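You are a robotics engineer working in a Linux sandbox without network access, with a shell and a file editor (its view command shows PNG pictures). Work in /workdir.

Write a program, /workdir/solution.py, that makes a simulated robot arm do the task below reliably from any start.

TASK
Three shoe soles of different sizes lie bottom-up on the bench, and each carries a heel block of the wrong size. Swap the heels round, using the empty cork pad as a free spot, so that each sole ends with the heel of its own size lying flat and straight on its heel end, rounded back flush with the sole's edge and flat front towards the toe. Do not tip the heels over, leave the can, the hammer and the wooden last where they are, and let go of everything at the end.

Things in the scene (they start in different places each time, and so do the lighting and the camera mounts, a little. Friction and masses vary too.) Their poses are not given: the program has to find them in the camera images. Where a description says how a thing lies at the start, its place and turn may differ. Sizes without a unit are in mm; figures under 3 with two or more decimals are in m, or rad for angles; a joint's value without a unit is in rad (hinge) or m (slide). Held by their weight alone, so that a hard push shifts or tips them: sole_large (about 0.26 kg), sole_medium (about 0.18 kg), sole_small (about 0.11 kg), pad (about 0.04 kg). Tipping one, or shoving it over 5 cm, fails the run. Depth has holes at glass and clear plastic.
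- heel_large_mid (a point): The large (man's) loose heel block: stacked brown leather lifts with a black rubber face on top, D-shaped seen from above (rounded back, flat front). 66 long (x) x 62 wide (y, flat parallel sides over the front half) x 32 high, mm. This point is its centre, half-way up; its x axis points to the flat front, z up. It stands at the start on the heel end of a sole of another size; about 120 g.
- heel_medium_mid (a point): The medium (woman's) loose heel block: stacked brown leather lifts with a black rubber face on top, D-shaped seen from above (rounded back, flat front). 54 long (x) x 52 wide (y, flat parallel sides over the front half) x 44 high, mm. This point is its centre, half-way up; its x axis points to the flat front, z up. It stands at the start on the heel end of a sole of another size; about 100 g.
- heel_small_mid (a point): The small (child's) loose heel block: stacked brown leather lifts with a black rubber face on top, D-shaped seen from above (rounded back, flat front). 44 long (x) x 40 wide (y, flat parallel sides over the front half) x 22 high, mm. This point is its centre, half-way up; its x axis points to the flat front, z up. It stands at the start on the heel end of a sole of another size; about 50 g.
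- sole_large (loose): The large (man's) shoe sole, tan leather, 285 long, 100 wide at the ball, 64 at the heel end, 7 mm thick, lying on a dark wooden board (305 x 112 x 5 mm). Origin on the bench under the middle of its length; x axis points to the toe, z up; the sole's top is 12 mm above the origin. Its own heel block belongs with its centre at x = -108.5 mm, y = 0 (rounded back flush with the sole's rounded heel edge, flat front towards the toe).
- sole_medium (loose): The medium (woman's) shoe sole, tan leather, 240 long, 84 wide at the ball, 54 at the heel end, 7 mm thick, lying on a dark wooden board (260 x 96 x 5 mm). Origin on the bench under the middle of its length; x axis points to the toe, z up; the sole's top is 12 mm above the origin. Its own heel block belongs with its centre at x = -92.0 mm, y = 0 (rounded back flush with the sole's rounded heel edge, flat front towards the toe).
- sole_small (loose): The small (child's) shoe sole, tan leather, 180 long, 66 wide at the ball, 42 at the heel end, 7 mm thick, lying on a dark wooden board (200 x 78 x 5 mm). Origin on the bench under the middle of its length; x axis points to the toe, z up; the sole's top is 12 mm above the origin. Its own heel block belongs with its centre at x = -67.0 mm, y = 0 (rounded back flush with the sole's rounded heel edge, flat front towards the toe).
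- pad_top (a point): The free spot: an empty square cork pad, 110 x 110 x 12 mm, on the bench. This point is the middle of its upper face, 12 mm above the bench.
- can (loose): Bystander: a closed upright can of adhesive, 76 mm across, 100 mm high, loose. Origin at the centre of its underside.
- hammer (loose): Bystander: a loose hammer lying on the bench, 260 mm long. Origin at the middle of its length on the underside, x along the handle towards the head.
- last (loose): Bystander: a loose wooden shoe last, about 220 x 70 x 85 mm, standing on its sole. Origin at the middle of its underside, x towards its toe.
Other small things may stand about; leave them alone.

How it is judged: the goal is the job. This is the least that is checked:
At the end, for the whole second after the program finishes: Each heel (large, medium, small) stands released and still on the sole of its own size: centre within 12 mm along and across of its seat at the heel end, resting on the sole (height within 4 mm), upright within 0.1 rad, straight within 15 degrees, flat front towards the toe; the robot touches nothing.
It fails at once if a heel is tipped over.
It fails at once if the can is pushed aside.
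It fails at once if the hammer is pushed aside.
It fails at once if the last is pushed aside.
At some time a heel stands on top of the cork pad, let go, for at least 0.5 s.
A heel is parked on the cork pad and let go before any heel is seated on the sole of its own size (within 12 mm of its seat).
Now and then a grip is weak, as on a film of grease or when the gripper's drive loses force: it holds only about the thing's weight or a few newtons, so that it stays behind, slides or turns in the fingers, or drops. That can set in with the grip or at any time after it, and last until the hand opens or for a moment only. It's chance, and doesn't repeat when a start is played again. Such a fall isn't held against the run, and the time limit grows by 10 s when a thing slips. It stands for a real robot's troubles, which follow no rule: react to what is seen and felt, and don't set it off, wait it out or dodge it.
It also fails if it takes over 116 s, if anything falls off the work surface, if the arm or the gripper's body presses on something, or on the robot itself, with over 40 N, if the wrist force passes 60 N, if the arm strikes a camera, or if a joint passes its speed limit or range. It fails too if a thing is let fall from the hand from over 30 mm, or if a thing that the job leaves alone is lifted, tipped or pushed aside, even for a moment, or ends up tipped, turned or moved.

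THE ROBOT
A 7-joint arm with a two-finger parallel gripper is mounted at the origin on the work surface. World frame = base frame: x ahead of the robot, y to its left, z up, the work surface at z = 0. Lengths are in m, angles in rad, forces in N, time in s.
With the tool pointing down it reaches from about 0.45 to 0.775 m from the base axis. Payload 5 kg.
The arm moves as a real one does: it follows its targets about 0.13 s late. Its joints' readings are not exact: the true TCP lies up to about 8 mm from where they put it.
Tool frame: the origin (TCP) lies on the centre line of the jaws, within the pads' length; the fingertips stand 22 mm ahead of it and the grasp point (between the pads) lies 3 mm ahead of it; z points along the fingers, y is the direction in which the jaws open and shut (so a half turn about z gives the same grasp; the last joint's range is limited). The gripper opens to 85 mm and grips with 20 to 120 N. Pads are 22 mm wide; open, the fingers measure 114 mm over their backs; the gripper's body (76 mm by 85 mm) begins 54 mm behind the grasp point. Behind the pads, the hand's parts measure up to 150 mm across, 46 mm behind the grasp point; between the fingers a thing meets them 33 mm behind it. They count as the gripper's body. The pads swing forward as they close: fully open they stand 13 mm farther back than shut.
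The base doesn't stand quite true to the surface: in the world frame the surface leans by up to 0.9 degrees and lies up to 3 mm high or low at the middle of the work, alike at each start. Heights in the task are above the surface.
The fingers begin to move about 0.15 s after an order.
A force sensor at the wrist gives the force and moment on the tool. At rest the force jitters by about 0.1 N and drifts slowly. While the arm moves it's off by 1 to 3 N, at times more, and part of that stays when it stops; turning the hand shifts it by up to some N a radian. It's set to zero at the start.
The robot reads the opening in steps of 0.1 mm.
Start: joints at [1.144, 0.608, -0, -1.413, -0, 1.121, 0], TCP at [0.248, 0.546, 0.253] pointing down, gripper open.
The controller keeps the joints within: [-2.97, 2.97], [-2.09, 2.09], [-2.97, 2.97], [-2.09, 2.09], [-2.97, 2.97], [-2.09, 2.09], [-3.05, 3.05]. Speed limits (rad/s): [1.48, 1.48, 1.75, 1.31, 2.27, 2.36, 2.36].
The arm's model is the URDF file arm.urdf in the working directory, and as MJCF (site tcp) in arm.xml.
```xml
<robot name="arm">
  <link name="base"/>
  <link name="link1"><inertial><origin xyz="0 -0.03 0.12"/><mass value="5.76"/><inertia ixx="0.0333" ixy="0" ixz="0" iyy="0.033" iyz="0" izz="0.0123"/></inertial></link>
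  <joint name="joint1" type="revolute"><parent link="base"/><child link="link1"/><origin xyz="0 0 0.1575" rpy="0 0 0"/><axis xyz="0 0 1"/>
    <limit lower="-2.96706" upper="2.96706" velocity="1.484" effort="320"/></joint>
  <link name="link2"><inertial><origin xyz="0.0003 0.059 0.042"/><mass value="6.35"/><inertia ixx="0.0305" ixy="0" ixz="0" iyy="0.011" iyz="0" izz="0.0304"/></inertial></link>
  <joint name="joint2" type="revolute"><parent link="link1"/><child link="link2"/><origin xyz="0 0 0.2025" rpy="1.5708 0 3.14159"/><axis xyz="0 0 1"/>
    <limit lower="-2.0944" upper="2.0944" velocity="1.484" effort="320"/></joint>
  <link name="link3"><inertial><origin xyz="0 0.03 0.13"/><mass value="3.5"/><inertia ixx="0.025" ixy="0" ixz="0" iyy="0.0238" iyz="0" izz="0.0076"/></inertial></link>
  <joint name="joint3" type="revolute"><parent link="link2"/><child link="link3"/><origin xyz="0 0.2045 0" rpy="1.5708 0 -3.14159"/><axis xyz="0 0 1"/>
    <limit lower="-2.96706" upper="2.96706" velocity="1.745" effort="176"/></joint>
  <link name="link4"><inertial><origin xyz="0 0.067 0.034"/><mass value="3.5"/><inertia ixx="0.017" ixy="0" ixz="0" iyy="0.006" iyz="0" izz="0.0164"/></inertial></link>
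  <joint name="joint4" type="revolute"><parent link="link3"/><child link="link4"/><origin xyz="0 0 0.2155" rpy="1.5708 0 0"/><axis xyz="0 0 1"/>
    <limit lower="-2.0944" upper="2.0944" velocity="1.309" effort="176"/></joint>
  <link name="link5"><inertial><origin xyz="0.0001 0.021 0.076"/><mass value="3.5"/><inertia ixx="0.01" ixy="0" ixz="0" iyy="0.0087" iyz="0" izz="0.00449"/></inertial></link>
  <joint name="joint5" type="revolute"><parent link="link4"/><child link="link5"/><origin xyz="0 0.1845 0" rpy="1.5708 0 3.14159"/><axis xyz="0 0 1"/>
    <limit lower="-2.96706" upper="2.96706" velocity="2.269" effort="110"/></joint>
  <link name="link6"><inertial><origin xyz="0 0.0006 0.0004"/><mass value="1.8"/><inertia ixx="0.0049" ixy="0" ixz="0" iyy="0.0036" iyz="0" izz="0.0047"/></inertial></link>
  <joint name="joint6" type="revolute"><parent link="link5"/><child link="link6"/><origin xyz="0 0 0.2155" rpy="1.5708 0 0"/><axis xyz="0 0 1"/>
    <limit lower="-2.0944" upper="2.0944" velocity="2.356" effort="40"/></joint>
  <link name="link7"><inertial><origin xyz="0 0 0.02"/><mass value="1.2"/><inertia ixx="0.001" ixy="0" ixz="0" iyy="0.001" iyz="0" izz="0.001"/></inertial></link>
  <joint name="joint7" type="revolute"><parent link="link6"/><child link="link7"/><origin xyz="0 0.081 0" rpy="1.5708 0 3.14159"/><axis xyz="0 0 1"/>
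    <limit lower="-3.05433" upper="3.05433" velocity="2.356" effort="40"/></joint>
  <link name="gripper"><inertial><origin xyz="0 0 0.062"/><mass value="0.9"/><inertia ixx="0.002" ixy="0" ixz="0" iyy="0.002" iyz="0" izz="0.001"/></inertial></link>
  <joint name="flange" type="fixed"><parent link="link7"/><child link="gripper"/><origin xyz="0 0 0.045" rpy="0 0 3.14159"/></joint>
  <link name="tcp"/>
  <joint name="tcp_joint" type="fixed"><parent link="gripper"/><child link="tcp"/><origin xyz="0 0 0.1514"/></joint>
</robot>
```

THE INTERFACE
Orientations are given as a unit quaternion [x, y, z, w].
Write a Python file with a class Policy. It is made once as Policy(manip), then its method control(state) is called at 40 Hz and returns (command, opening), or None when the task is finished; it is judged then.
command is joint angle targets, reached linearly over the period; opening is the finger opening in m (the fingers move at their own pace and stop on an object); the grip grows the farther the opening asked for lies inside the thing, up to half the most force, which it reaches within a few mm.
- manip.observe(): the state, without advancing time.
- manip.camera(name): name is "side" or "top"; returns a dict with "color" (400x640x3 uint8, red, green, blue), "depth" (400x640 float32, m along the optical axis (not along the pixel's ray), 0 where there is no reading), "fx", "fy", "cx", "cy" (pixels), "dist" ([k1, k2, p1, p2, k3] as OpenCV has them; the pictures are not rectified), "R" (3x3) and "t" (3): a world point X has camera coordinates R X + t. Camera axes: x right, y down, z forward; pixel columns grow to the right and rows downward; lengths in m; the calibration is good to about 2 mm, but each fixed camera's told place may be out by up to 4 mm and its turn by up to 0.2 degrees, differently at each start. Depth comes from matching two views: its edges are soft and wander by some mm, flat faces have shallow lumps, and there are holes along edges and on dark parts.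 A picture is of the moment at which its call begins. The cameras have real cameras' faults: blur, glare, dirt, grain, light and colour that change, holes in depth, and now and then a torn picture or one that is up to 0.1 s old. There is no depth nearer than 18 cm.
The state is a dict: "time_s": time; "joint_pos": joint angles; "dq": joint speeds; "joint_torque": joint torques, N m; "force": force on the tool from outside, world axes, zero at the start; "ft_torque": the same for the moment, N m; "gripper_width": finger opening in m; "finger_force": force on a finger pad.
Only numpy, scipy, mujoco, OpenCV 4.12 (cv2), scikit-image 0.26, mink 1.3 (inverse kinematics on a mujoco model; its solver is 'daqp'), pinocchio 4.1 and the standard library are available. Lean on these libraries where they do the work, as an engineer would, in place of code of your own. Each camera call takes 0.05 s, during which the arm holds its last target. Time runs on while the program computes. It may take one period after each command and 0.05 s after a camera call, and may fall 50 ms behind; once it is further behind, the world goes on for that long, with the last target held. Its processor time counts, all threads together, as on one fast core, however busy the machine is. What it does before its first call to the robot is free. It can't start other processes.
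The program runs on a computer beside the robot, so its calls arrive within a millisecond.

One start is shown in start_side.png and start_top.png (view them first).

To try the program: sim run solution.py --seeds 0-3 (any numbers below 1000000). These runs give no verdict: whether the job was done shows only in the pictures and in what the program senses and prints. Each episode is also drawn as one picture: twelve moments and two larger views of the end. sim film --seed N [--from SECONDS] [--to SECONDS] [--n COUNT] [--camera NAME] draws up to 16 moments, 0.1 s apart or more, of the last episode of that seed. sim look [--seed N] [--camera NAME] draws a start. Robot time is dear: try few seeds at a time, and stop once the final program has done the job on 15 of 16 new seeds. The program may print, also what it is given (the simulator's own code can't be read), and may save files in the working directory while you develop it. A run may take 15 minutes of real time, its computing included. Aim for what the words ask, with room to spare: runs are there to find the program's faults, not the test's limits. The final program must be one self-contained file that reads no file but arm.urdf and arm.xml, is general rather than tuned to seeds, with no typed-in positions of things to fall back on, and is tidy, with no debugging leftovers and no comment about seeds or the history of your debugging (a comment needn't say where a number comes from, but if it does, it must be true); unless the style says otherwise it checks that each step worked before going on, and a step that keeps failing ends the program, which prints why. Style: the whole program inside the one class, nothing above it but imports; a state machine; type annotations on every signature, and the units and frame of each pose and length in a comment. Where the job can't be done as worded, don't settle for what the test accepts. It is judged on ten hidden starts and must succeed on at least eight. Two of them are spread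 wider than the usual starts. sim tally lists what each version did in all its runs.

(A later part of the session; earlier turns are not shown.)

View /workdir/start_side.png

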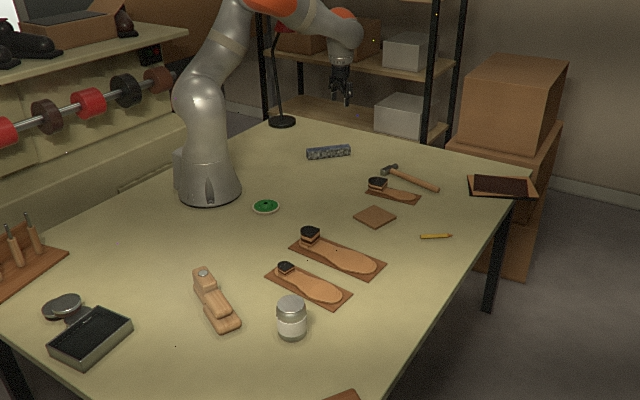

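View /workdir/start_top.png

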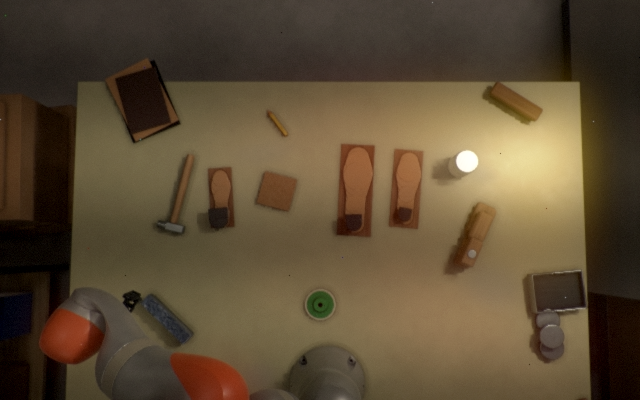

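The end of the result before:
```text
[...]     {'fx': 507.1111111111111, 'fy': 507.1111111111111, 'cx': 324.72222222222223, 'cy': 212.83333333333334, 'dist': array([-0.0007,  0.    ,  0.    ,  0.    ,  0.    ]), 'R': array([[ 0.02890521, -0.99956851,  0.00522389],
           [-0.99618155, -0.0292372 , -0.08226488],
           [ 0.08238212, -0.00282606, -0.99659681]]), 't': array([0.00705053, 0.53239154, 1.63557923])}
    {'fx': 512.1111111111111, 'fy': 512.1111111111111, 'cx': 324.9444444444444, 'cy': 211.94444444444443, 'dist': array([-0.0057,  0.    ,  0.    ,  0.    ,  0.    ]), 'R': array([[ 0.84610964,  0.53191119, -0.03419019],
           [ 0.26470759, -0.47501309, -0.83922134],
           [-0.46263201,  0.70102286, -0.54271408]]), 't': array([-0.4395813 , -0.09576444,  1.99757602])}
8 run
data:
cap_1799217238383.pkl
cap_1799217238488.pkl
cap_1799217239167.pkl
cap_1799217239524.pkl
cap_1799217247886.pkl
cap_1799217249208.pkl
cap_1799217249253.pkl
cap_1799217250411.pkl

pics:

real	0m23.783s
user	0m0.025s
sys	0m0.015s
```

```bash
cd /workdir/data; i=0; for f in 239524 239167 238383 238488 249208 249253 247886 250411; do mv cap_1799217$f.pkl s$i.pkl; i=$((i+1)); done; cd ..; cat > v1.py <<'E'
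import pickle,numpy as np,cv2
T=[];S=[]
for i in range(8):
    d=pickle.load(open(f'data/s{i}.pkl','rb'))
    T.append(d['top'][0]['color'][...,::-1]);S.append(d['side'][0]['color'][...,::-1])
cv2.imwrite('t.png',np.vstack([np.hstack(T[i:i+2]) for i in range(0,8,2)]))
cv2.imwrite('s.png',np.vstack([np.hstack(S[i:i+2]) for i in range(0,8,2)]))
E
python v1.py
```

View /workdir/t.png

View /workdir/s.png

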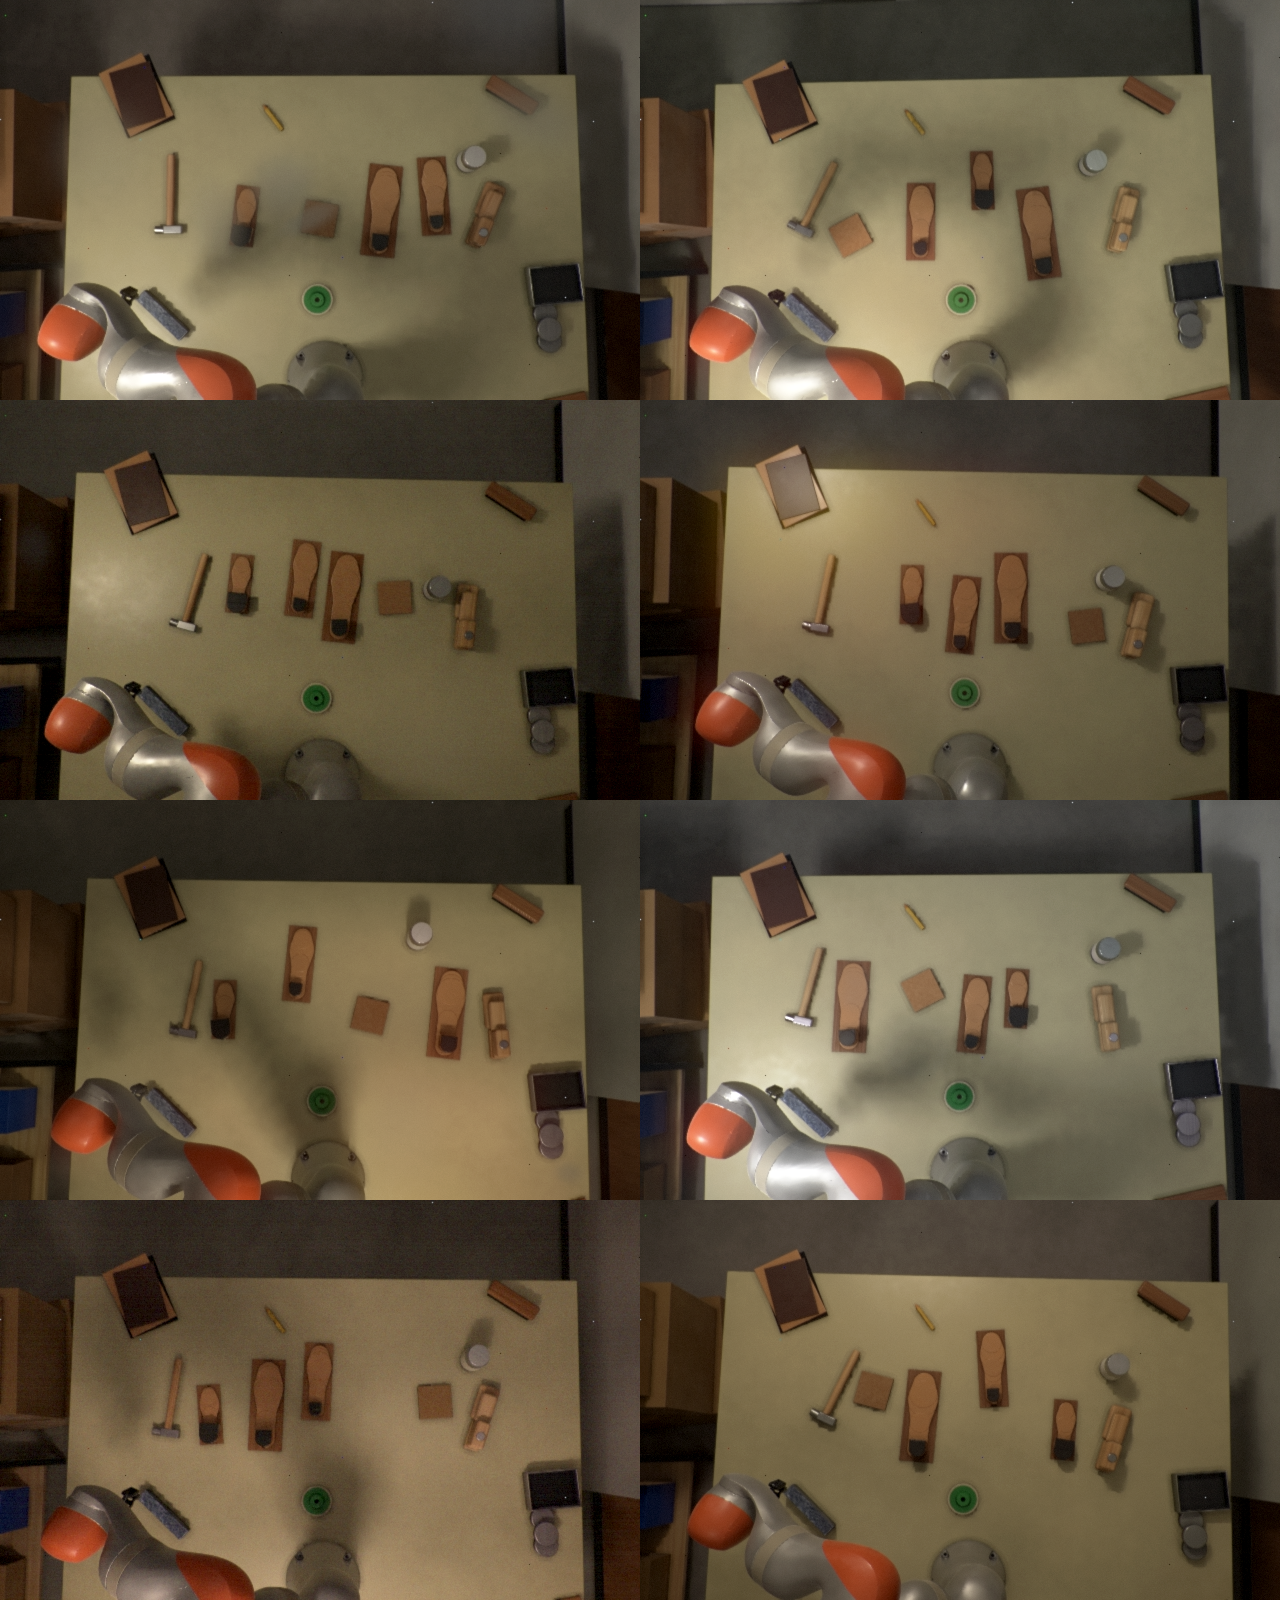

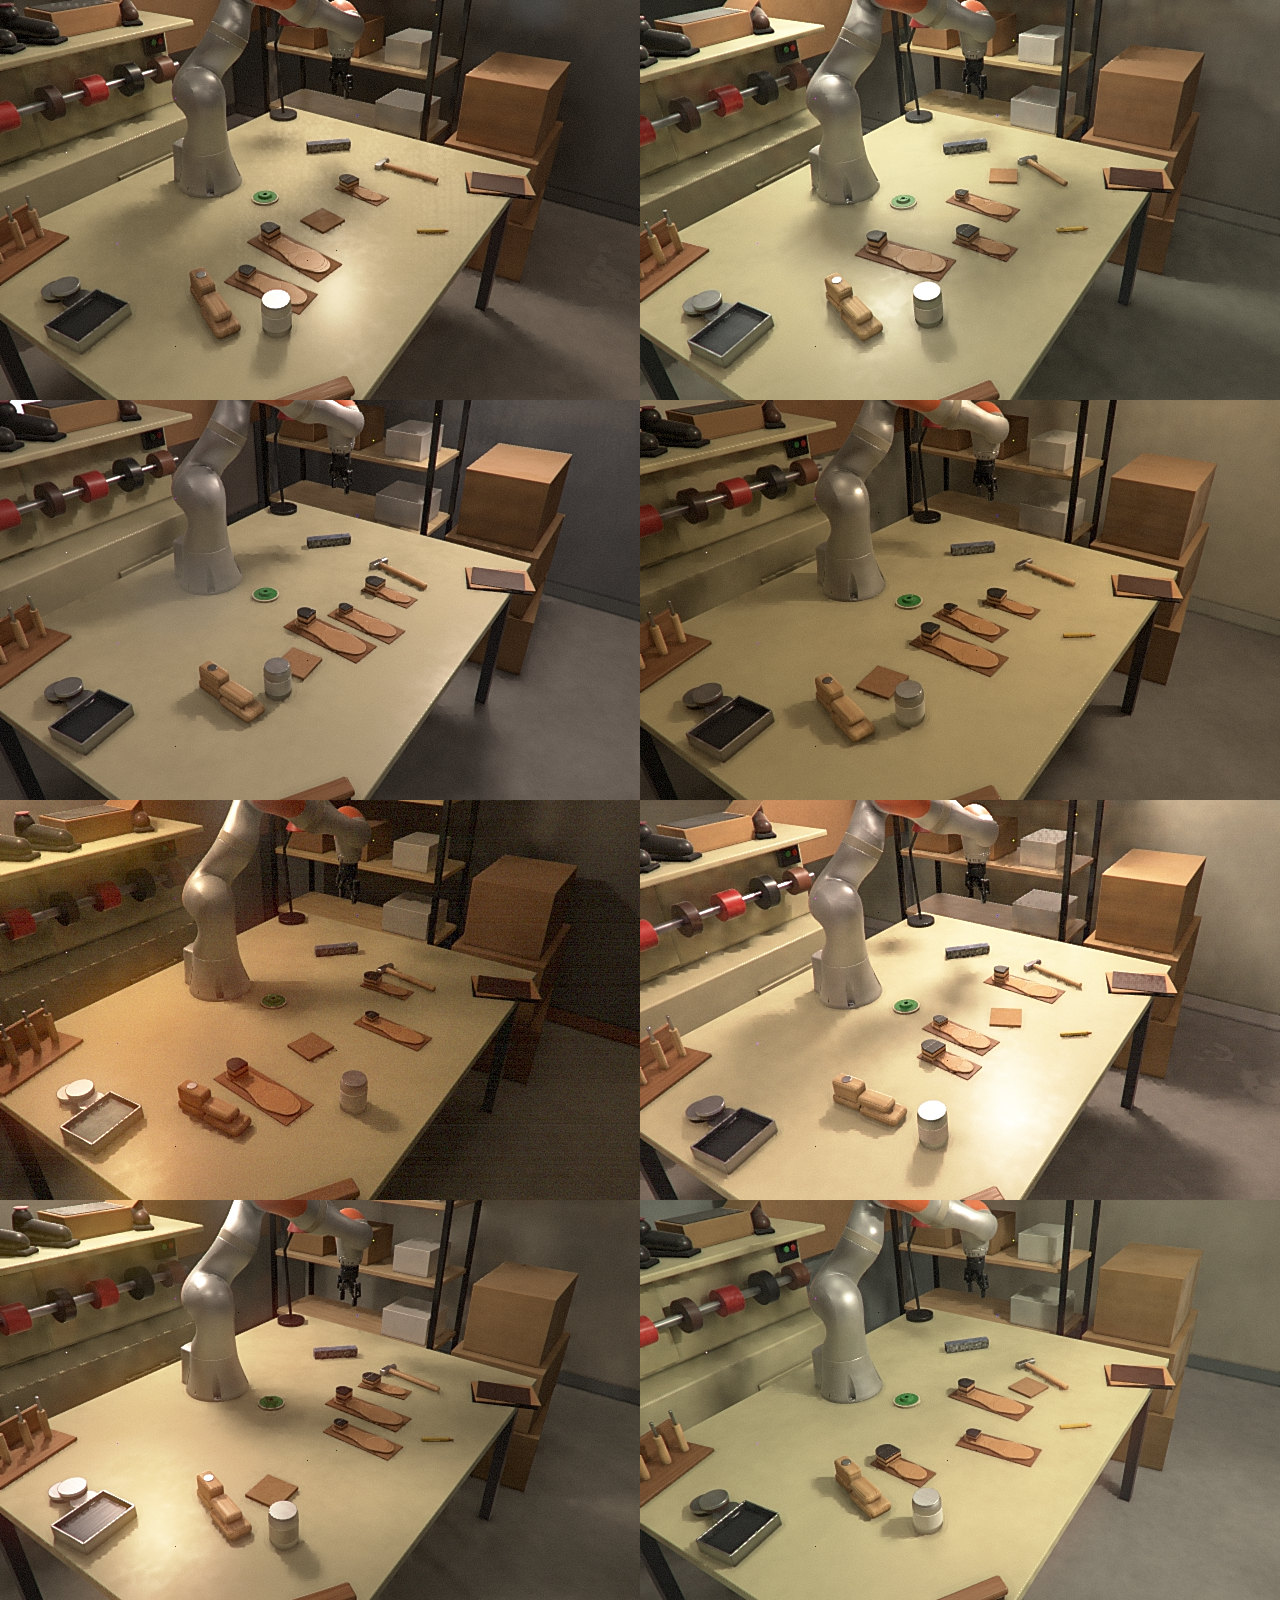

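```bash
cd /workdir; cat > v2.py <<'E'
import pickle,numpy as np,cv2
def proj(c,X):
    p=X@c['R'].T+c['t']; x=p[...,:2]/p[...,2:]; r2=(x**2).sum(-1,keepdims=True); x=x*(1+c['dist'][0]*r2)
    return x*[c['fx'],c['fy']]+[c['cx'],c['cy']]
def cloud(c,D):
    v,u=np.mgrid[:400,:640]; P=np.stack([(u-c['cx'])/c['fx']*D,(v-c['cy'])/c['fy']*D,D],-1)
    return (P-c['t'])@c['R']
rows=[]
for i in (0,4,3,6):
    d=pickle.load(open(f'data/s{i}.pkl','rb'))
    c=d['top'][0]
    col=np.median([f['color'] for f in d['top']],0).astype(np.uint8)
    D=np.array([f['depth'] for f in d['top']]);D[D==0]=np.nan;D=np.nanmedian(D,0)
    P=cloud(c,D); z=P[...,2]
    m=(abs(z)<.02)&(P[...,0]>.2)&(P[...,0]<.9)&(abs(P[...,1])<.7)
    for _ in range(3):
        A=np.c_[P[m][:,:2],np.ones(m.sum())];k=np.linalg.lstsq(A,z[m],rcond=None)[0]
        r=z-(P[...,:2]@k[:2]+k[2]); m&=abs(r)<2.5*r[m].std()
    print(i,k,r[m].std())
    h=cv2.applyColorMap(np.clip(np.nan_to_num(r+.01)/.07*255,0,255).astype(np.uint8),cv2.COLORMAP_TURBO);h[np.isnan(r)]=0
    sl=np.s_[120:280,150:520]
    rows.append(np.hstack([cv2.resize(col[sl][...,::-1],None,fx=2.6,fy=2.6,interpolation=cv2.INTER_CUBIC),cv2.resize(h[sl],None,fx=2.6,fy=2.6,interpolation=0)]))
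cv2.imwrite('t.png',np.vstack(rows))
rows=[]
for i in (0,4):
    d=pickle.load(open(f'data/s{i}.pkl','rb'))
    a=cv2.resize(d['top'][0]['color'][130:270,190:480,::-1],None,fx=6,fy=6,interpolation=cv2.INTER_CUBIC)
    rows.append(a)
cv2.imwrite('s.png',np.vstack(rows))
E
python v2.py 2>/dev/null
```

View /workdir/t.png

View /workdir/s.png

```text
0 [-0.00144337 -0.01278997 -0.0040338 ] 0.003936140754979249
4 [-0.00254658 -0.01411347 -0.00462416] 0.004031984918549963
3 [-0.00118625 -0.01632019  0.00257957] 0.004109654410473012
6 [ 0.00075208 -0.01696377  0.00051758] 0.004041174102112342
```

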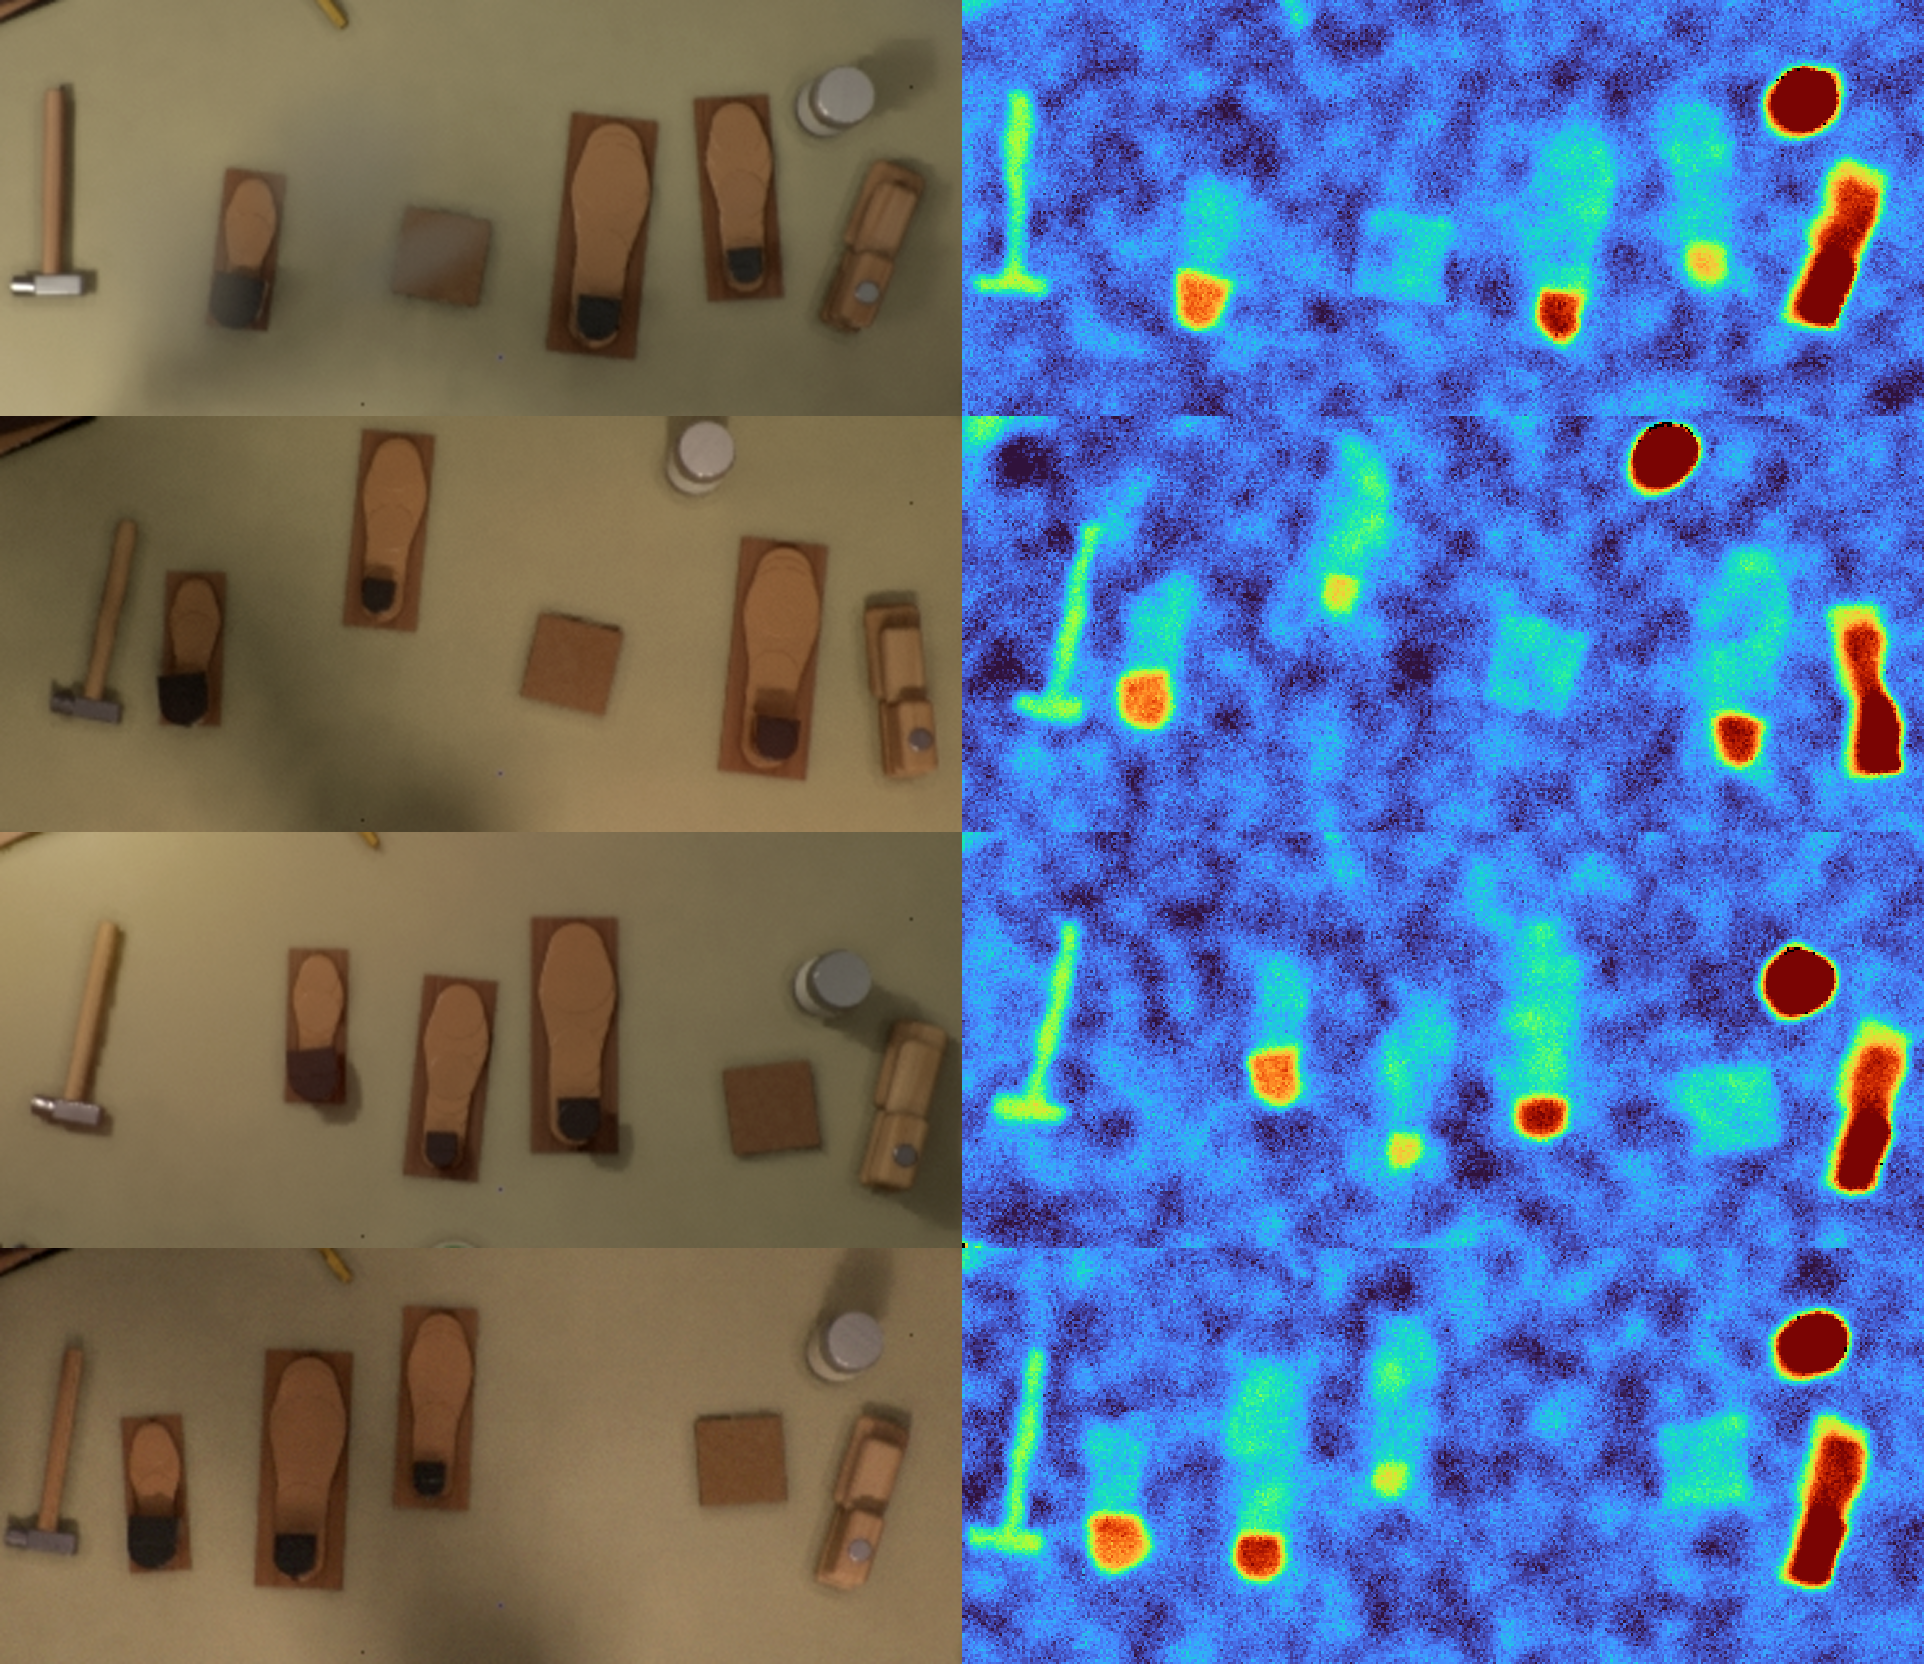

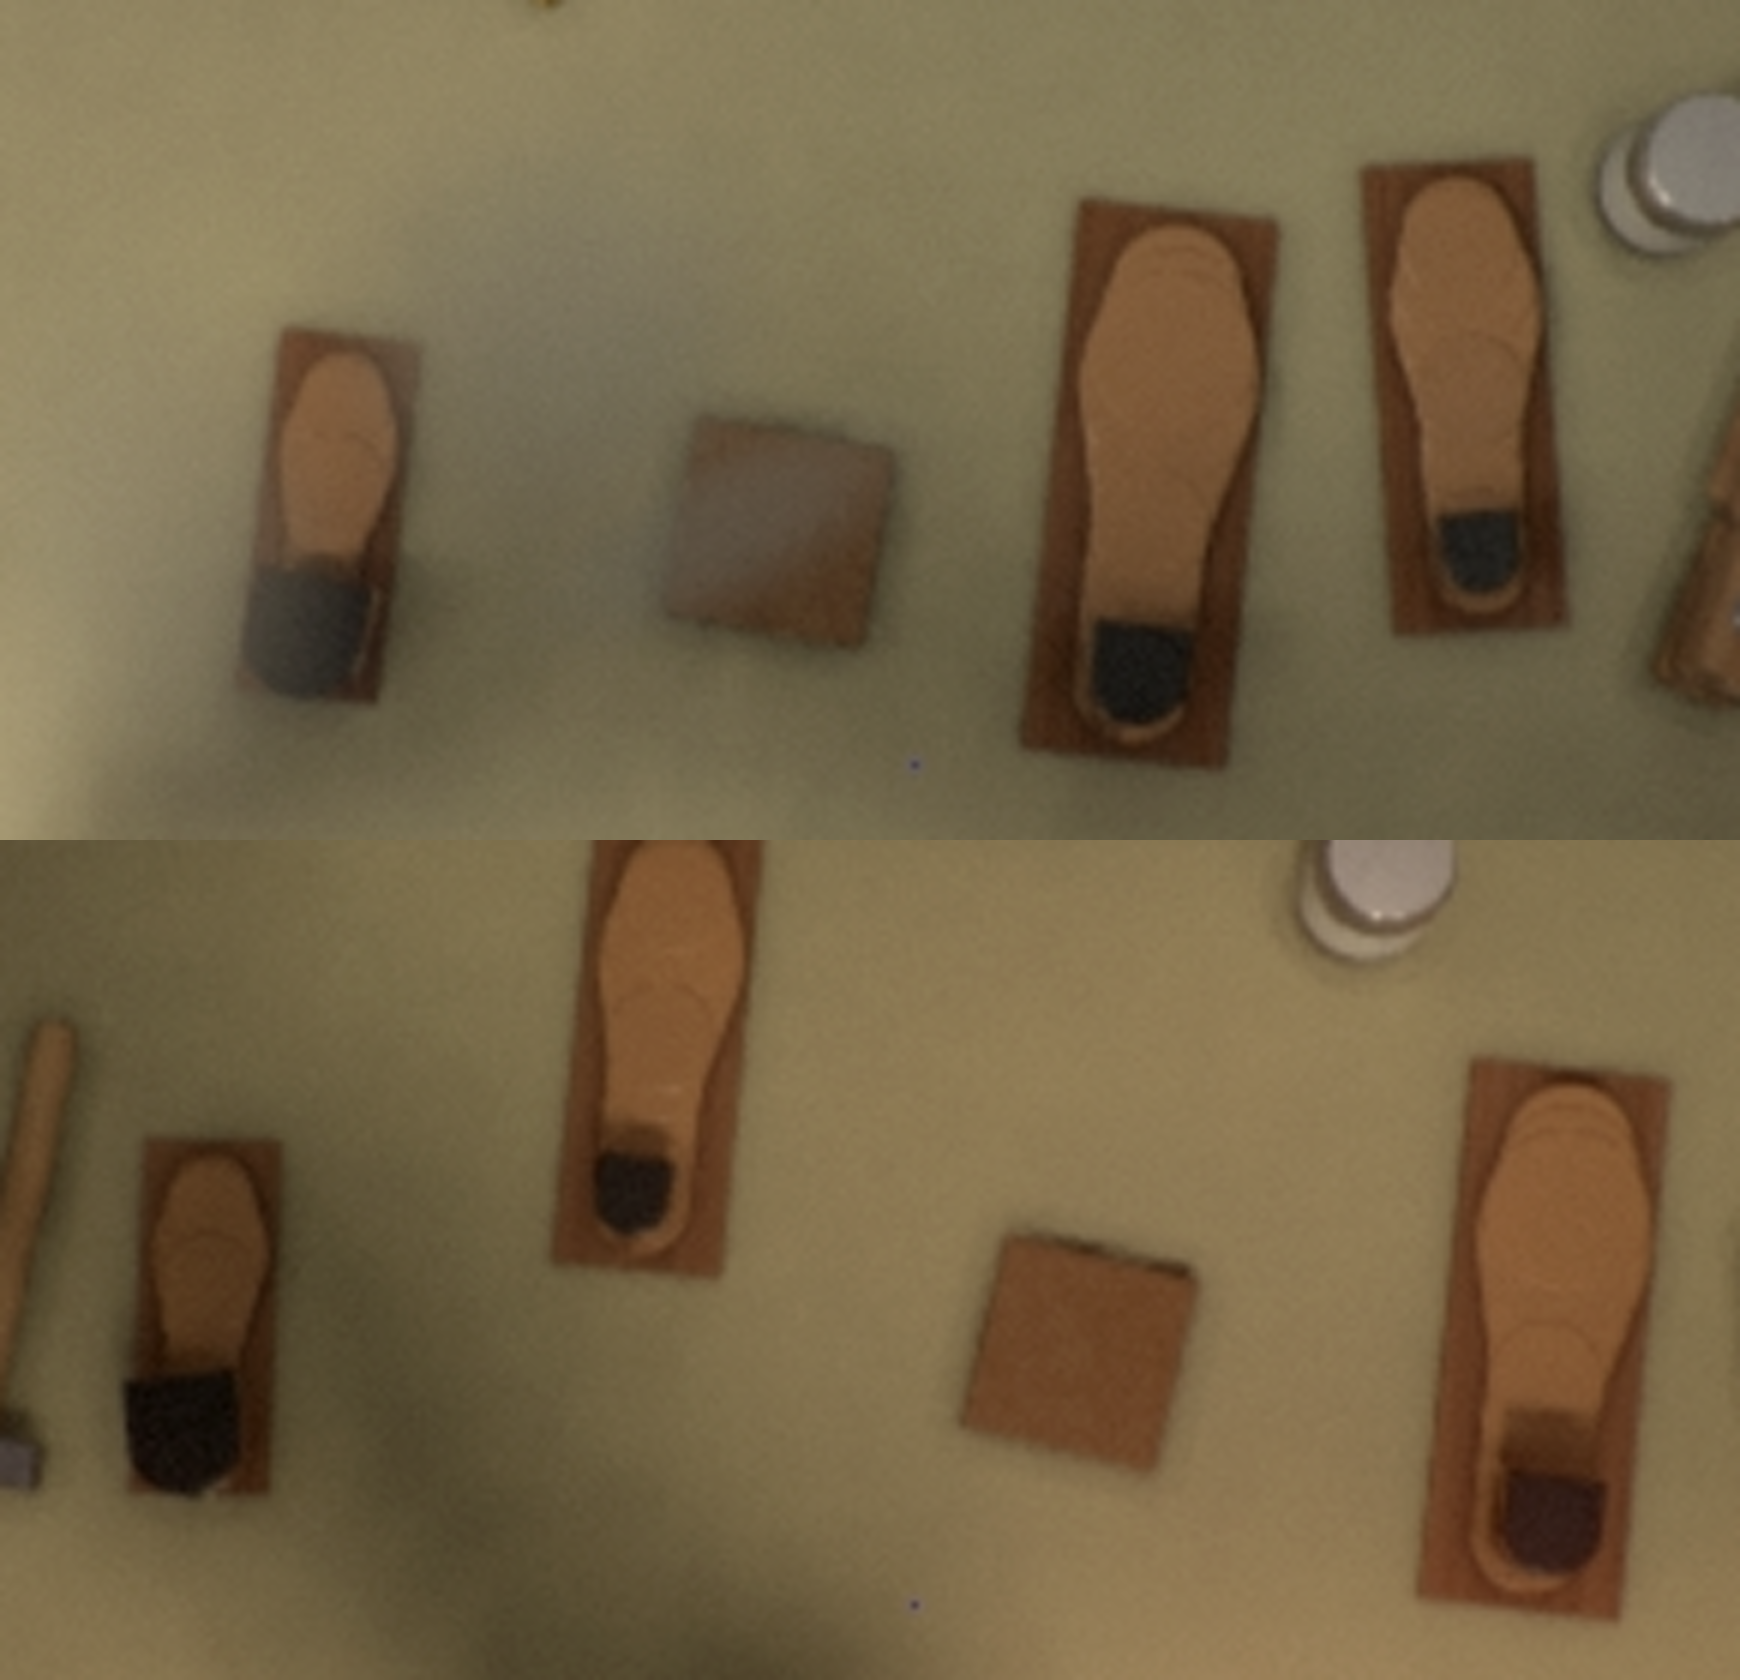

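```bash
cd /workdir; cat > probe.py <<'E'
import numpy as np, pickle, mujoco, mink, time
from scipy.spatial.transform import Rotation as Ro
class Policy:
    def __init__(s, m):
        s.m=m; s.model=mujoco.MjModel.from_xml_path('arm.xml'); s.cfg=mink.Configuration(s.model)
        s.d=mujoco.MjData(s.model)
        s.task=mink.FrameTask('tcp','site',1.,.5); s.post=mink.PostureTask(s.model,[0,0,.1,0,0,0,0]); s.post.set_target(np.zeros(7))
        s.g=None; s.log=[]
    def fk(s,q):
        s.d.qpos[:]=q; mujoco.mj_kinematics(s.model,s.d); return s.d.site_xpos[0].copy(), s.d.site_xmat[0].reshape(3,3).copy()
    def ik(s,p):
        s.task.set_target(mink.SE3.from_rotation_and_translation(mink.SO3.from_matrix(s.R),p))
        for _ in range(2): s.cfg.integrate_inplace(mink.solve_ik(s.cfg,[s.task,s.post],1.,'daqp',damping=1e-8),1.)
        s.p=p.copy(); return s.cfg.q.copy()
    def run(s):
        s.cfg.update(s.st['joint_pos']); p,s.R=s.fk(s.st['joint_pos']); print(p,s.R)
        def mv(a,b,T,w):
            for u in np.linspace(0,1,int(T*40)): yield s.ik(a+(b-a)*u**3*(10-15*u+6*u*u)),w
        b=np.array([.42,.42,.05])
        yield from mv(p,b,1.3,0.)
        for v in (.01,.02,.03):
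            for _ in range(16): yield s.ik(s.p),0.
            f0=s.st['force'][2]
            while s.st['force'][2]-f0<3 and s.p[2]>-.005: yield s.ik(s.p-[0,0,v/40]),0.
            c=s.fk(s.st['joint_pos'])[0]; c[:2]=s.p[:2]
            for _ in range(16): yield s.ik(c),0.
            yield from mv(c,c+[0,0,.015],.4,0.)
        for _ in range(40): yield s.ik(s.p),0.085
    def control(s, st):
        s.st=st
        if s.g is None: s.g=s.run()
        r=next(s.g,None)
        s.log.append([st['time_s'],*s.p,*s.fk(st['joint_pos'])[0],*st['force'],st['gripper_width'],st['finger_force']])
        if r is None: np.save('data/probe.npy',s.log)
        return r
E
sim run probe.py --seeds 0; python -c "
import numpy as np
np.set_printoptions(precision=1,suppress=True,linewidth=200,threshold=100000)
a=np.load('data/probe.npy');a[:,1:7]*=1000;a[:,10]*=1000;a[:,0]*=40
k=[i for i in range(len(a)) if i%5==0 or abs(a[i,9])>2.5]
print(a[k])"
```

```text
seed 0: stopped at 8.66 s: the force at the wrist passed 60 N (8.66 s)
  peaks (forces smoothed over 0.04 s; joint_speed as a share of its limit): {'wrist_N': 60.61, 'joint_speed': 0.35}
  printed:
    [0.24836839 0.54618287 0.25332717] [[ 4.13974207e-01  9.10288611e-01  1.54611763e-06]
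     [ 9.10288610e-01 -4.13974207e-01  5.16318412e-05]
     [ 4.76399299e-05 -1.99668373e-05 -9.99999999e-01]]
seed 0 drawn, picture: /workdir/pics/film_9_0.png
1 run
Traceback (most recent call last):
  File "<string>", line 4, in <module>
    a=np.load('data/probe.npy');a[:,1:7]*=1000;a[:,10]*=1000;a[:,0]*=40
FileNotFoundError: [Errno 2] No such file or directory: 'data/probe.npy'
```

```bash
cd /workdir; sed -i "s/if r is None: np.save/np.save/; s/(.01,.02,.03)/(.015,.008,.012)/; s/\[.42,.42,.05\]/[.42,.42,.035]/" probe.py
sim run probe.py --seeds 0; python -c "
import numpy as np
np.set_printoptions(precision=1,suppress=True,linewidth=200,threshold=100000)
a=np.load('data/probe.npy');a[:,1:7]*=1000;a[:,10]*=1000;a[:,0]*=40
k=[i for i in range(len(a)) if i%5==0 or abs(a[i,9])>2.5]
print(a[k])"
```

```text
seed 0: ran (11.62 s)
  peaks (forces smoothed over 0.04 s; joint_speed as a share of its limit): {'wrist_N': 28.07, 'joint_speed': 0.35}
  printed:
    [0.24836839 0.54618287 0.25332717] [[ 4.13974207e-01  9.10288611e-01  1.54611763e-06]
     [ 9.10288610e-01 -4.13974207e-01  5.16318412e-05]
     [ 4.76399299e-05 -1.99668373e-05 -9.99999999e-01]]
seed 0 drawn, picture: /workdir/pics/film_10_0.png
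1 run
[[  0.  248.4 546.2 253.3 248.4 546.2 253.3   0.    0.    0.   85.3   0. ]
 [  5.  249.8 545.2 251.6 248.4 546.2 253.3  -0.1   0.    0.3  85.3   0. ]
 [ 10.  257.8 539.2 241.3 250.  545.1 251.2  -0.8   0.5   0.9  73.3   0. ]
 [ 15.  275.  526.6 219.4 257.2 539.9 242.1  -1.7   1.5   2.4  55.4   0. ]
 [ 20.  300.5 507.8 187.  272.9 528.8 222.3  -1.3   0.9   1.7  36.2   0. ]
 [ 25.  331.  485.4 148.2 296.7 511.8 192.3  -1.6   1.    0.4  16.2   0. ]
 [ 30.  362.  462.6 108.8 325.8 490.7 155.5  -1.6  -0.5   1.    0.1   0. ]
 [ 35.  388.8 442.9  74.7 356.1 468.4 117.2   0.2  -0.3  -1.    0.    0. ]
 [ 40.  407.9 428.9  50.4 383.  448.2  82.8   1.   -0.4  -1.8   0.    0. ]
 [ 45.  417.7 421.7  38.  403.  432.9  57.    1.   -0.4  -1.6   0.    0. ]
 [ 50.  420.  420.   35.  414.5 424.1  42.2   0.8  -0.7  -1.3   0.    0. ]
 [ 55.  420.  420.   35.  418.7 420.8  36.6   0.4  -0.   -0.8   0.    0. ]
 [ 60.  420.  420.   35.  419.7 420.1  35.3  -0.1   0.2  -0.2   0.    0. ]
 [ 65.  420.  420.   35.  419.9 420.   35.   -0.1   0.1   0.2   0.    0. ]
 [ 70.  420.  420.   33.9 420.  420.   35.    0.3   0.3  -0.2   0.    0. ]
 [ 75.  420.  420.   32.  420.  420.   34.   -0.1   0.2   0.1   0.    0. ]
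 [ 80.  420.  420.   30.1 420.  420.   32.3   0.1   0.    0.    0.    0. ]
 [ 85.  420.  420.   28.2 420.  420.   30.5  -0.3   0.1  -0.2   0.    0. ]
 [ 90.  420.  420.   26.4 420.  420.   28.6  -0.2   0.3  -0.1   0.    0. ]
 [ 95.  420.  420.   24.5 420.  420.   26.8  -0.3  -0.1  -0.1   0.    0. ]
 [100.  420.  420.   22.6 420.  420.   24.9  -0.2   0.    0.    0.    0. ]
 [105.  420.  420.   20.7 420.  420.   23.    0.2  -0.2  -0.1   0.    0. ]
 [110.  420.  420.   21.2 420.  420.   21.2  -2.8  -3.8  24.2   0.   12.5]
 [111.  420.  420.   21.2 420.1 420.   21.1  -6.1  -6.8  36.8   0.   18.6]
 [112.  420.  420.   21.2 420.1 420.   21.2  -5.6  -6.2  31.2   0.   15.6]
 [113.  420.  420.   21.2 420.1 420.   21.2  -4.7  -5.   23.4   0.   11.7]
 [114.  420.  420.   21.2 420.1 420.   21.3  -4.1  -4.3  18.5   0.    9.3]
 [115.  420.  420.   21.2 420.  420.   21.2  -3.4  -3.7  15.    0.    7.7]
 [116.  420.  420.   21.2 420.  420.   21.3  -2.7  -3.2  12.7   0.    6.4]
 [117.  420.  420.   21.2 420.  420.   21.3  -2.3  -2.8  10.9   0.    5.5]
 [118.  420.  420.   21.2 420.  420.   21.3  -2.2  -2.3   9.6   0.    4.9]
 [119.  420.  420.   21.2 420.  420.   21.3  -2.1  -2.3   8.8  -0.    4.4]
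 [120.  420.  420.   21.2 420.  420.   21.3  -1.8  -2.3   8.2  -0.    4.1]
 [121.  420.  420.   21.2 420.  420.   21.3  -1.6  -1.8   7.7  -0.    3.9]
 [122.  420.  420.   21.2 420.  420.   21.3  -1.5  -1.8   7.4  -0.    3.7]
 [123.  420.  420.   21.2 420.  420.   21.3  -1.6  -1.8   7.1  -0.    3.6]
 [124.  420.  420.   21.2 420.  420.   21.3  -1.5  -1.5   7.1  -0.    3.6]
 [125.  420.  420.   21.2 420.  420.   21.3  -1.4  -1.5   6.8  -0.    3.5]
 [126.  420.  420.   21.2 420.  420.   21.4  -1.3  -1.7   6.5  -0.    3.5]
 [127.  420.  420.   21.2 420.  420.   21.3  -1.5  -1.6   6.6  -0.    3.4]
 [128.  420.  420.   21.5 420.  420.   21.3  -1.5  -1.7   6.8  -0.    3.4]
 [129.  420.  420.   22.1 420.  420.   21.3  -1.2  -1.6   6.3  -0.    3.2]
 [130.  420.  420.   23.  420.  420.   21.4  -0.9  -1.2   4.6  -0.    2.4]
 [135.  420.  420.   31.4 419.9 419.9  23.3  -0.3  -0.3  -1.1   0.    0. ]
 [140.  420.  420.   36.2 420.  420.   29.8   0.1   0.4  -0.    0.    0. ]
 [145.  420.  420.   36.2 420.1 420.1  34.6  -0.1  -0.    0.    0.    0. ]
 [150.  420.  420.   36.2 420.  420.   35.9   0.    0.1  -0.4   0.    0. ]
 [155.  420.  420.   36.2 420.  420.   36.1   0.   -0.1  -0.3   0.    0. ]
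 [160.  420.  420.   35.6 420.  420.   36.2  -0.3   0.2  -0.2   0.    0. ]
 [165.  420.  420.   34.6 420.  420.   35.7  -0.1  -0.1  -0.1   0.    0. ]
 [170.  420.  420.   33.6 420.  420.   34.8   0.1   0.1   0.    0.    0. ]
 [175.  420.  420.   32.6 420.  420.   33.8  -0.    0.2  -0.1   0.    0. ]
 [180.  420.  420.   31.6 420.  420.   32.8   0.1   0.1  -0.1   0.    0. ]
 [185.  420.  420.   30.6 420.  420.   31.8  -0.1  -0.1  -0.1   0.    0. ]
 [190.  420.  420.   29.6 420.  420.   30.8  -0.1  -0.2   0.3   0.    0. ]
 [195.  420.  420.   28.6 420.  420.   29.8  -0.1  -0.1  -0.1   0.    0. ]
 [200.  420.  420.   27.6 420.  420.   28.8  -0.1   0.1   0.    0.    0. ]
 [205.  420.  420.   26.6 420.  420.   27.8  -0.6  -0.   -0.2   0.    0. ]
 [210.  420.  420.   25.6 420.  420.   26.8  -0.3  -0.5   0.1   0.    0. ]
 [215.  420.  420.   24.6 420.  420.   25.8  -0.1   0.3  -0.    0.    0. ]
 [220.  420.  420.   23.6 420.  420.   24.8  -0.3  -0.1  -0.2   0.    0. ]
 [225.  420.  420.   22.6 420.  420.   23.8  -0.2   0.3   0.1   0.    0. ]
 [230.  420.  420.   21.6 420.  420.   22.8   0.1  -0.1  -0.1   0.    0. ]
 [235.  420.  420.   20.6 420.  420.   21.8   0.   -0.1   0.1   0.    0. ]
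 [238.  420.  420.   21.3 420.  420.   21.3  -1.7  -2.6  14.3   0.    7.1]
 [239.  420.  420.   21.3 420.  420.   21.2  -3.4  -3.7  20.6   0.   10.3]
 [240.  420.  420.   21.3 420.  420.   21.2  -2.9  -3.5  18.2   0.    9. ]
 [241.  420.  420.   21.3 420.  420.   21.3  -2.6  -2.8  14.    0.    6.9]
 [242.  420.  420.   21.3 420.  420.   21.3  -2.3  -2.6  11.3   0.    5.6]
 [243.  420.  420.   21.3 420.  420.   21.3  -2.1  -2.3   9.5   0.    4.7]
 [244.  420.  420.   21.3 420.  420.   21.3  -1.8  -1.8   8.4  -0.    4.1]
 [245.  420.  420.   21.3 420.  420.   21.3  -1.6  -1.8   7.3  -0.    3.7]
 [246.  420.  420.   21.3 420.  420.   21.3  -1.3  -1.7   6.5  -0.    3.3]
 [247.  420.  420.   21.3 420.  420.   21.4  -1.3  -1.5   6.1  -0.    3. ]
 [248.  420.  420.   21.3 420.  420.   21.4  -1.2  -1.3   5.8  -0.    2.9]
 [249.  420.  420.   21.3 420.  420.   21.4  -1.3  -1.3   5.2  -0.    2.8]
 [250.  420.  420.   21.3 420.  420.   21.3  -1.2  -1.2   5.4  -0.    2.7]
 [251.  420.  420.   21.3 420.  420.   21.3  -1.1  -1.2   5.4  -0.    2.6]
 [252.  420.  420.   21.3 420.  420.   21.4  -1.2  -1.3   5.1  -0.    2.6]
 [253.  420.  420.   21.3 420.  420.   21.3  -1.1  -1.5   5.1  -0.    2.5]
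 [254.  420.  420.   21.3 420.  420.   21.4  -1.   -1.1   5.2  -0.    2.5]
 [255.  420.  420.   21.3 420.  420.   21.4  -0.9  -1.1   4.7  -0.    2.5]
 [256.  420.  420.   21.5 420.  420.   21.4  -1.1  -1.3   4.9  -0.    2.5]
 [257.  420.  420.   22.1 420.  420.   21.4  -1.1  -1.2   4.3  -0.    2.4]
 [258.  420.  420.   23.1 420.  420.   21.4  -0.8  -0.7   3.1  -0.    1.6]
 [260.  420.  420.   26.  420.  420.   21.6  -0.1   0.2  -0.6   0.    0. ]
 [265.  420.  420.   34.4 419.9 419.9  25.7  -0.4   0.1  -0.4   0.    0. ]
 [270.  420.  420.   36.3 420.  420.   32.4   0.1   0.1   0.8   0.    0. ]
 [275.  420.  420.   36.3 420.  420.   35.4  -0.1  -0.    0.2   0.    0. ]
 [280.  420.  420.   36.3 420.  420.   36.1  -0.2   0.5  -0.    0.    0. ]
 [285.  420.  420.   36.3 420.  420.   36.2  -0.2  -0.1  -0.1   0.    0. ]
 [290.  420.  420.   34.8 420.  420.   36.   -0.3   0.1  -0.2   0.    0. ]
 [295.  420.  420.   33.3 420.  420.   35.    0.3   0.1  -0.2   0.    0. ]
 [300.  420.  420.   31.8 420.  420.   33.5   0.1  -0.1   0.    0.    0. ]
 [305.  420.  420.   30.3 420.  420.   32.1  -0.    0.2  -0.5   0.    0. ]
 [310.  420.  420.   28.8 420.  420.   30.6  -0.1   0.3  -0.2   0.    0. ]
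 [315.  420.  420.   27.3 420.  420.   29.1   0.1   0.4  -0.1   0.    0. ]
 [320.  420.  420.   25.8 420.  420.   27.6  -0.1   0.2   0.    0.    0. ]
 [325.  420.  420.   24.3 420.  420.   26.1  -0.1   0.2   0.1   0.    0. ]
 [330.  420.  420.   22.8 420.  420.   24.6  -0.   -0.1   0.3   0.    0. ]
 [335.  420.  420.   21.3 420.  420.   23.1  -0.   -0.1  -0.3   0.    0. ]
 [340.  420.  420.   19.8 420.  420.   21.6   0.2   0.2   0.    0.    0. ]
 [341.  420.  420.   21.3 420.  420.   21.3  -0.7  -1.6  13.1   0.    7.4]
 [342.  420.  420.   21.3 420.  420.   21.2  -4.5  -4.7  27.6   0.   14.2]
 [343.  420.  420.   21.3 420.  420.   21.2  -4.1  -4.5  23.    0.   11.6]
 [344.  420.  420.   21.3 420.1 420.   21.3  -3.2  -3.5  17.    0.    8.5]
 [345.  420.  420.   21.3 420.1 420.   21.3  -2.6  -3.   13.2   0.    6.6]
 [346.  420.  420.   21.3 420.  420.   21.3  -2.3  -2.7  10.7   0.    5.4]
 [347.  420.  420.   21.3 420.  420.   21.3  -2.2  -2.3   8.9  -0.    4.5]
 [348.  420.  420.   21.3 420.  420.   21.3  -1.6  -1.9   7.7  -0.    3.8]
 [349.  420.  420.   21.3 420.  420.   21.3  -1.4  -1.6   6.8  -0.    3.4]
 [350.  420.  420.   21.3 420.  420.   21.3  -1.5  -1.5   6.   -0.    3. ]
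 [351.  420.  420.   21.3 420.  420.   21.4  -0.9  -1.4   5.6  -0.    2.8]
 [352.  420.  420.   21.3 420.  420.   21.3  -1.1  -1.4   5.4  -0.    2.6]
 [353.  420.  420.   21.3 420.  420.   21.4  -1.2  -1.3   5.2  -0.    2.5]
 [354.  420.  420.   21.3 420.  420.   21.4  -1.   -1.2   4.8  -0.    2.5]
 [355.  420.  420.   21.3 420.  420.   21.4  -1.1  -1.3   4.6  -0.    2.4]
 [356.  420.  420.   21.3 420.  420.   21.4  -1.2  -1.1   4.6  -0.    2.3]
 [357.  420.  420.   21.3 420.  420.   21.4  -1.   -1.2   4.8  -0.    2.3]
 [358.  420.  420.   21.3 420.  420.   21.4  -1.2  -0.9   4.7  -0.    2.3]
 [359.  420.  420.   21.6 420.  420.   21.4  -0.9  -1.3   4.5  -0.    2.3]
 [360.  420.  420.   22.1 420.  420.   21.4  -1.   -1.    4.3  -0.    2.1]
 [361.  420.  420.   23.1 420.  420.   21.4  -0.7  -0.7   2.9  -0.    1.5]
 [365.  420.  420.   29.7 419.9 419.9  22.6  -0.    0.1  -0.5   0.    0. ]
 [370.  420.  420.   36.  420.  420.   28.5  -0.1   0.    0.1   0.    0. ]
 [375.  420.  420.   36.3 420.1 420.1  34.1   0.2   0.2   0.6   0.    0. ]
 [380.  420.  420.   36.3 420.  420.1  35.9  -0.2  -0.   -0.2   2.4   0. ]
 [385.  420.  420.   36.3 420.  420.   36.2   0.1   0.1   0.2  20.7   0. ]
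 [390.  420.  420.   36.3 420.  420.   36.3  -0.2  -0.2  -0.1  39.5   0. ]
 [395.  420.  420.   36.3 420.  420.   36.3  -0.    0.1  -0.2  58.1   0. ]
 [400.  420.  420.   36.3 420.  420.   36.3   0.1  -0.1  -0.2  75.7   0. ]
 [405.  420.  420.   36.3 420.  420.   36.3  -0.    0.1  -0.3  84.9   0. ]
 [410.  420.  420.   36.3 420.  420.   36.3  -0.2  -0.1   0.1  85.1   0. ]]
```

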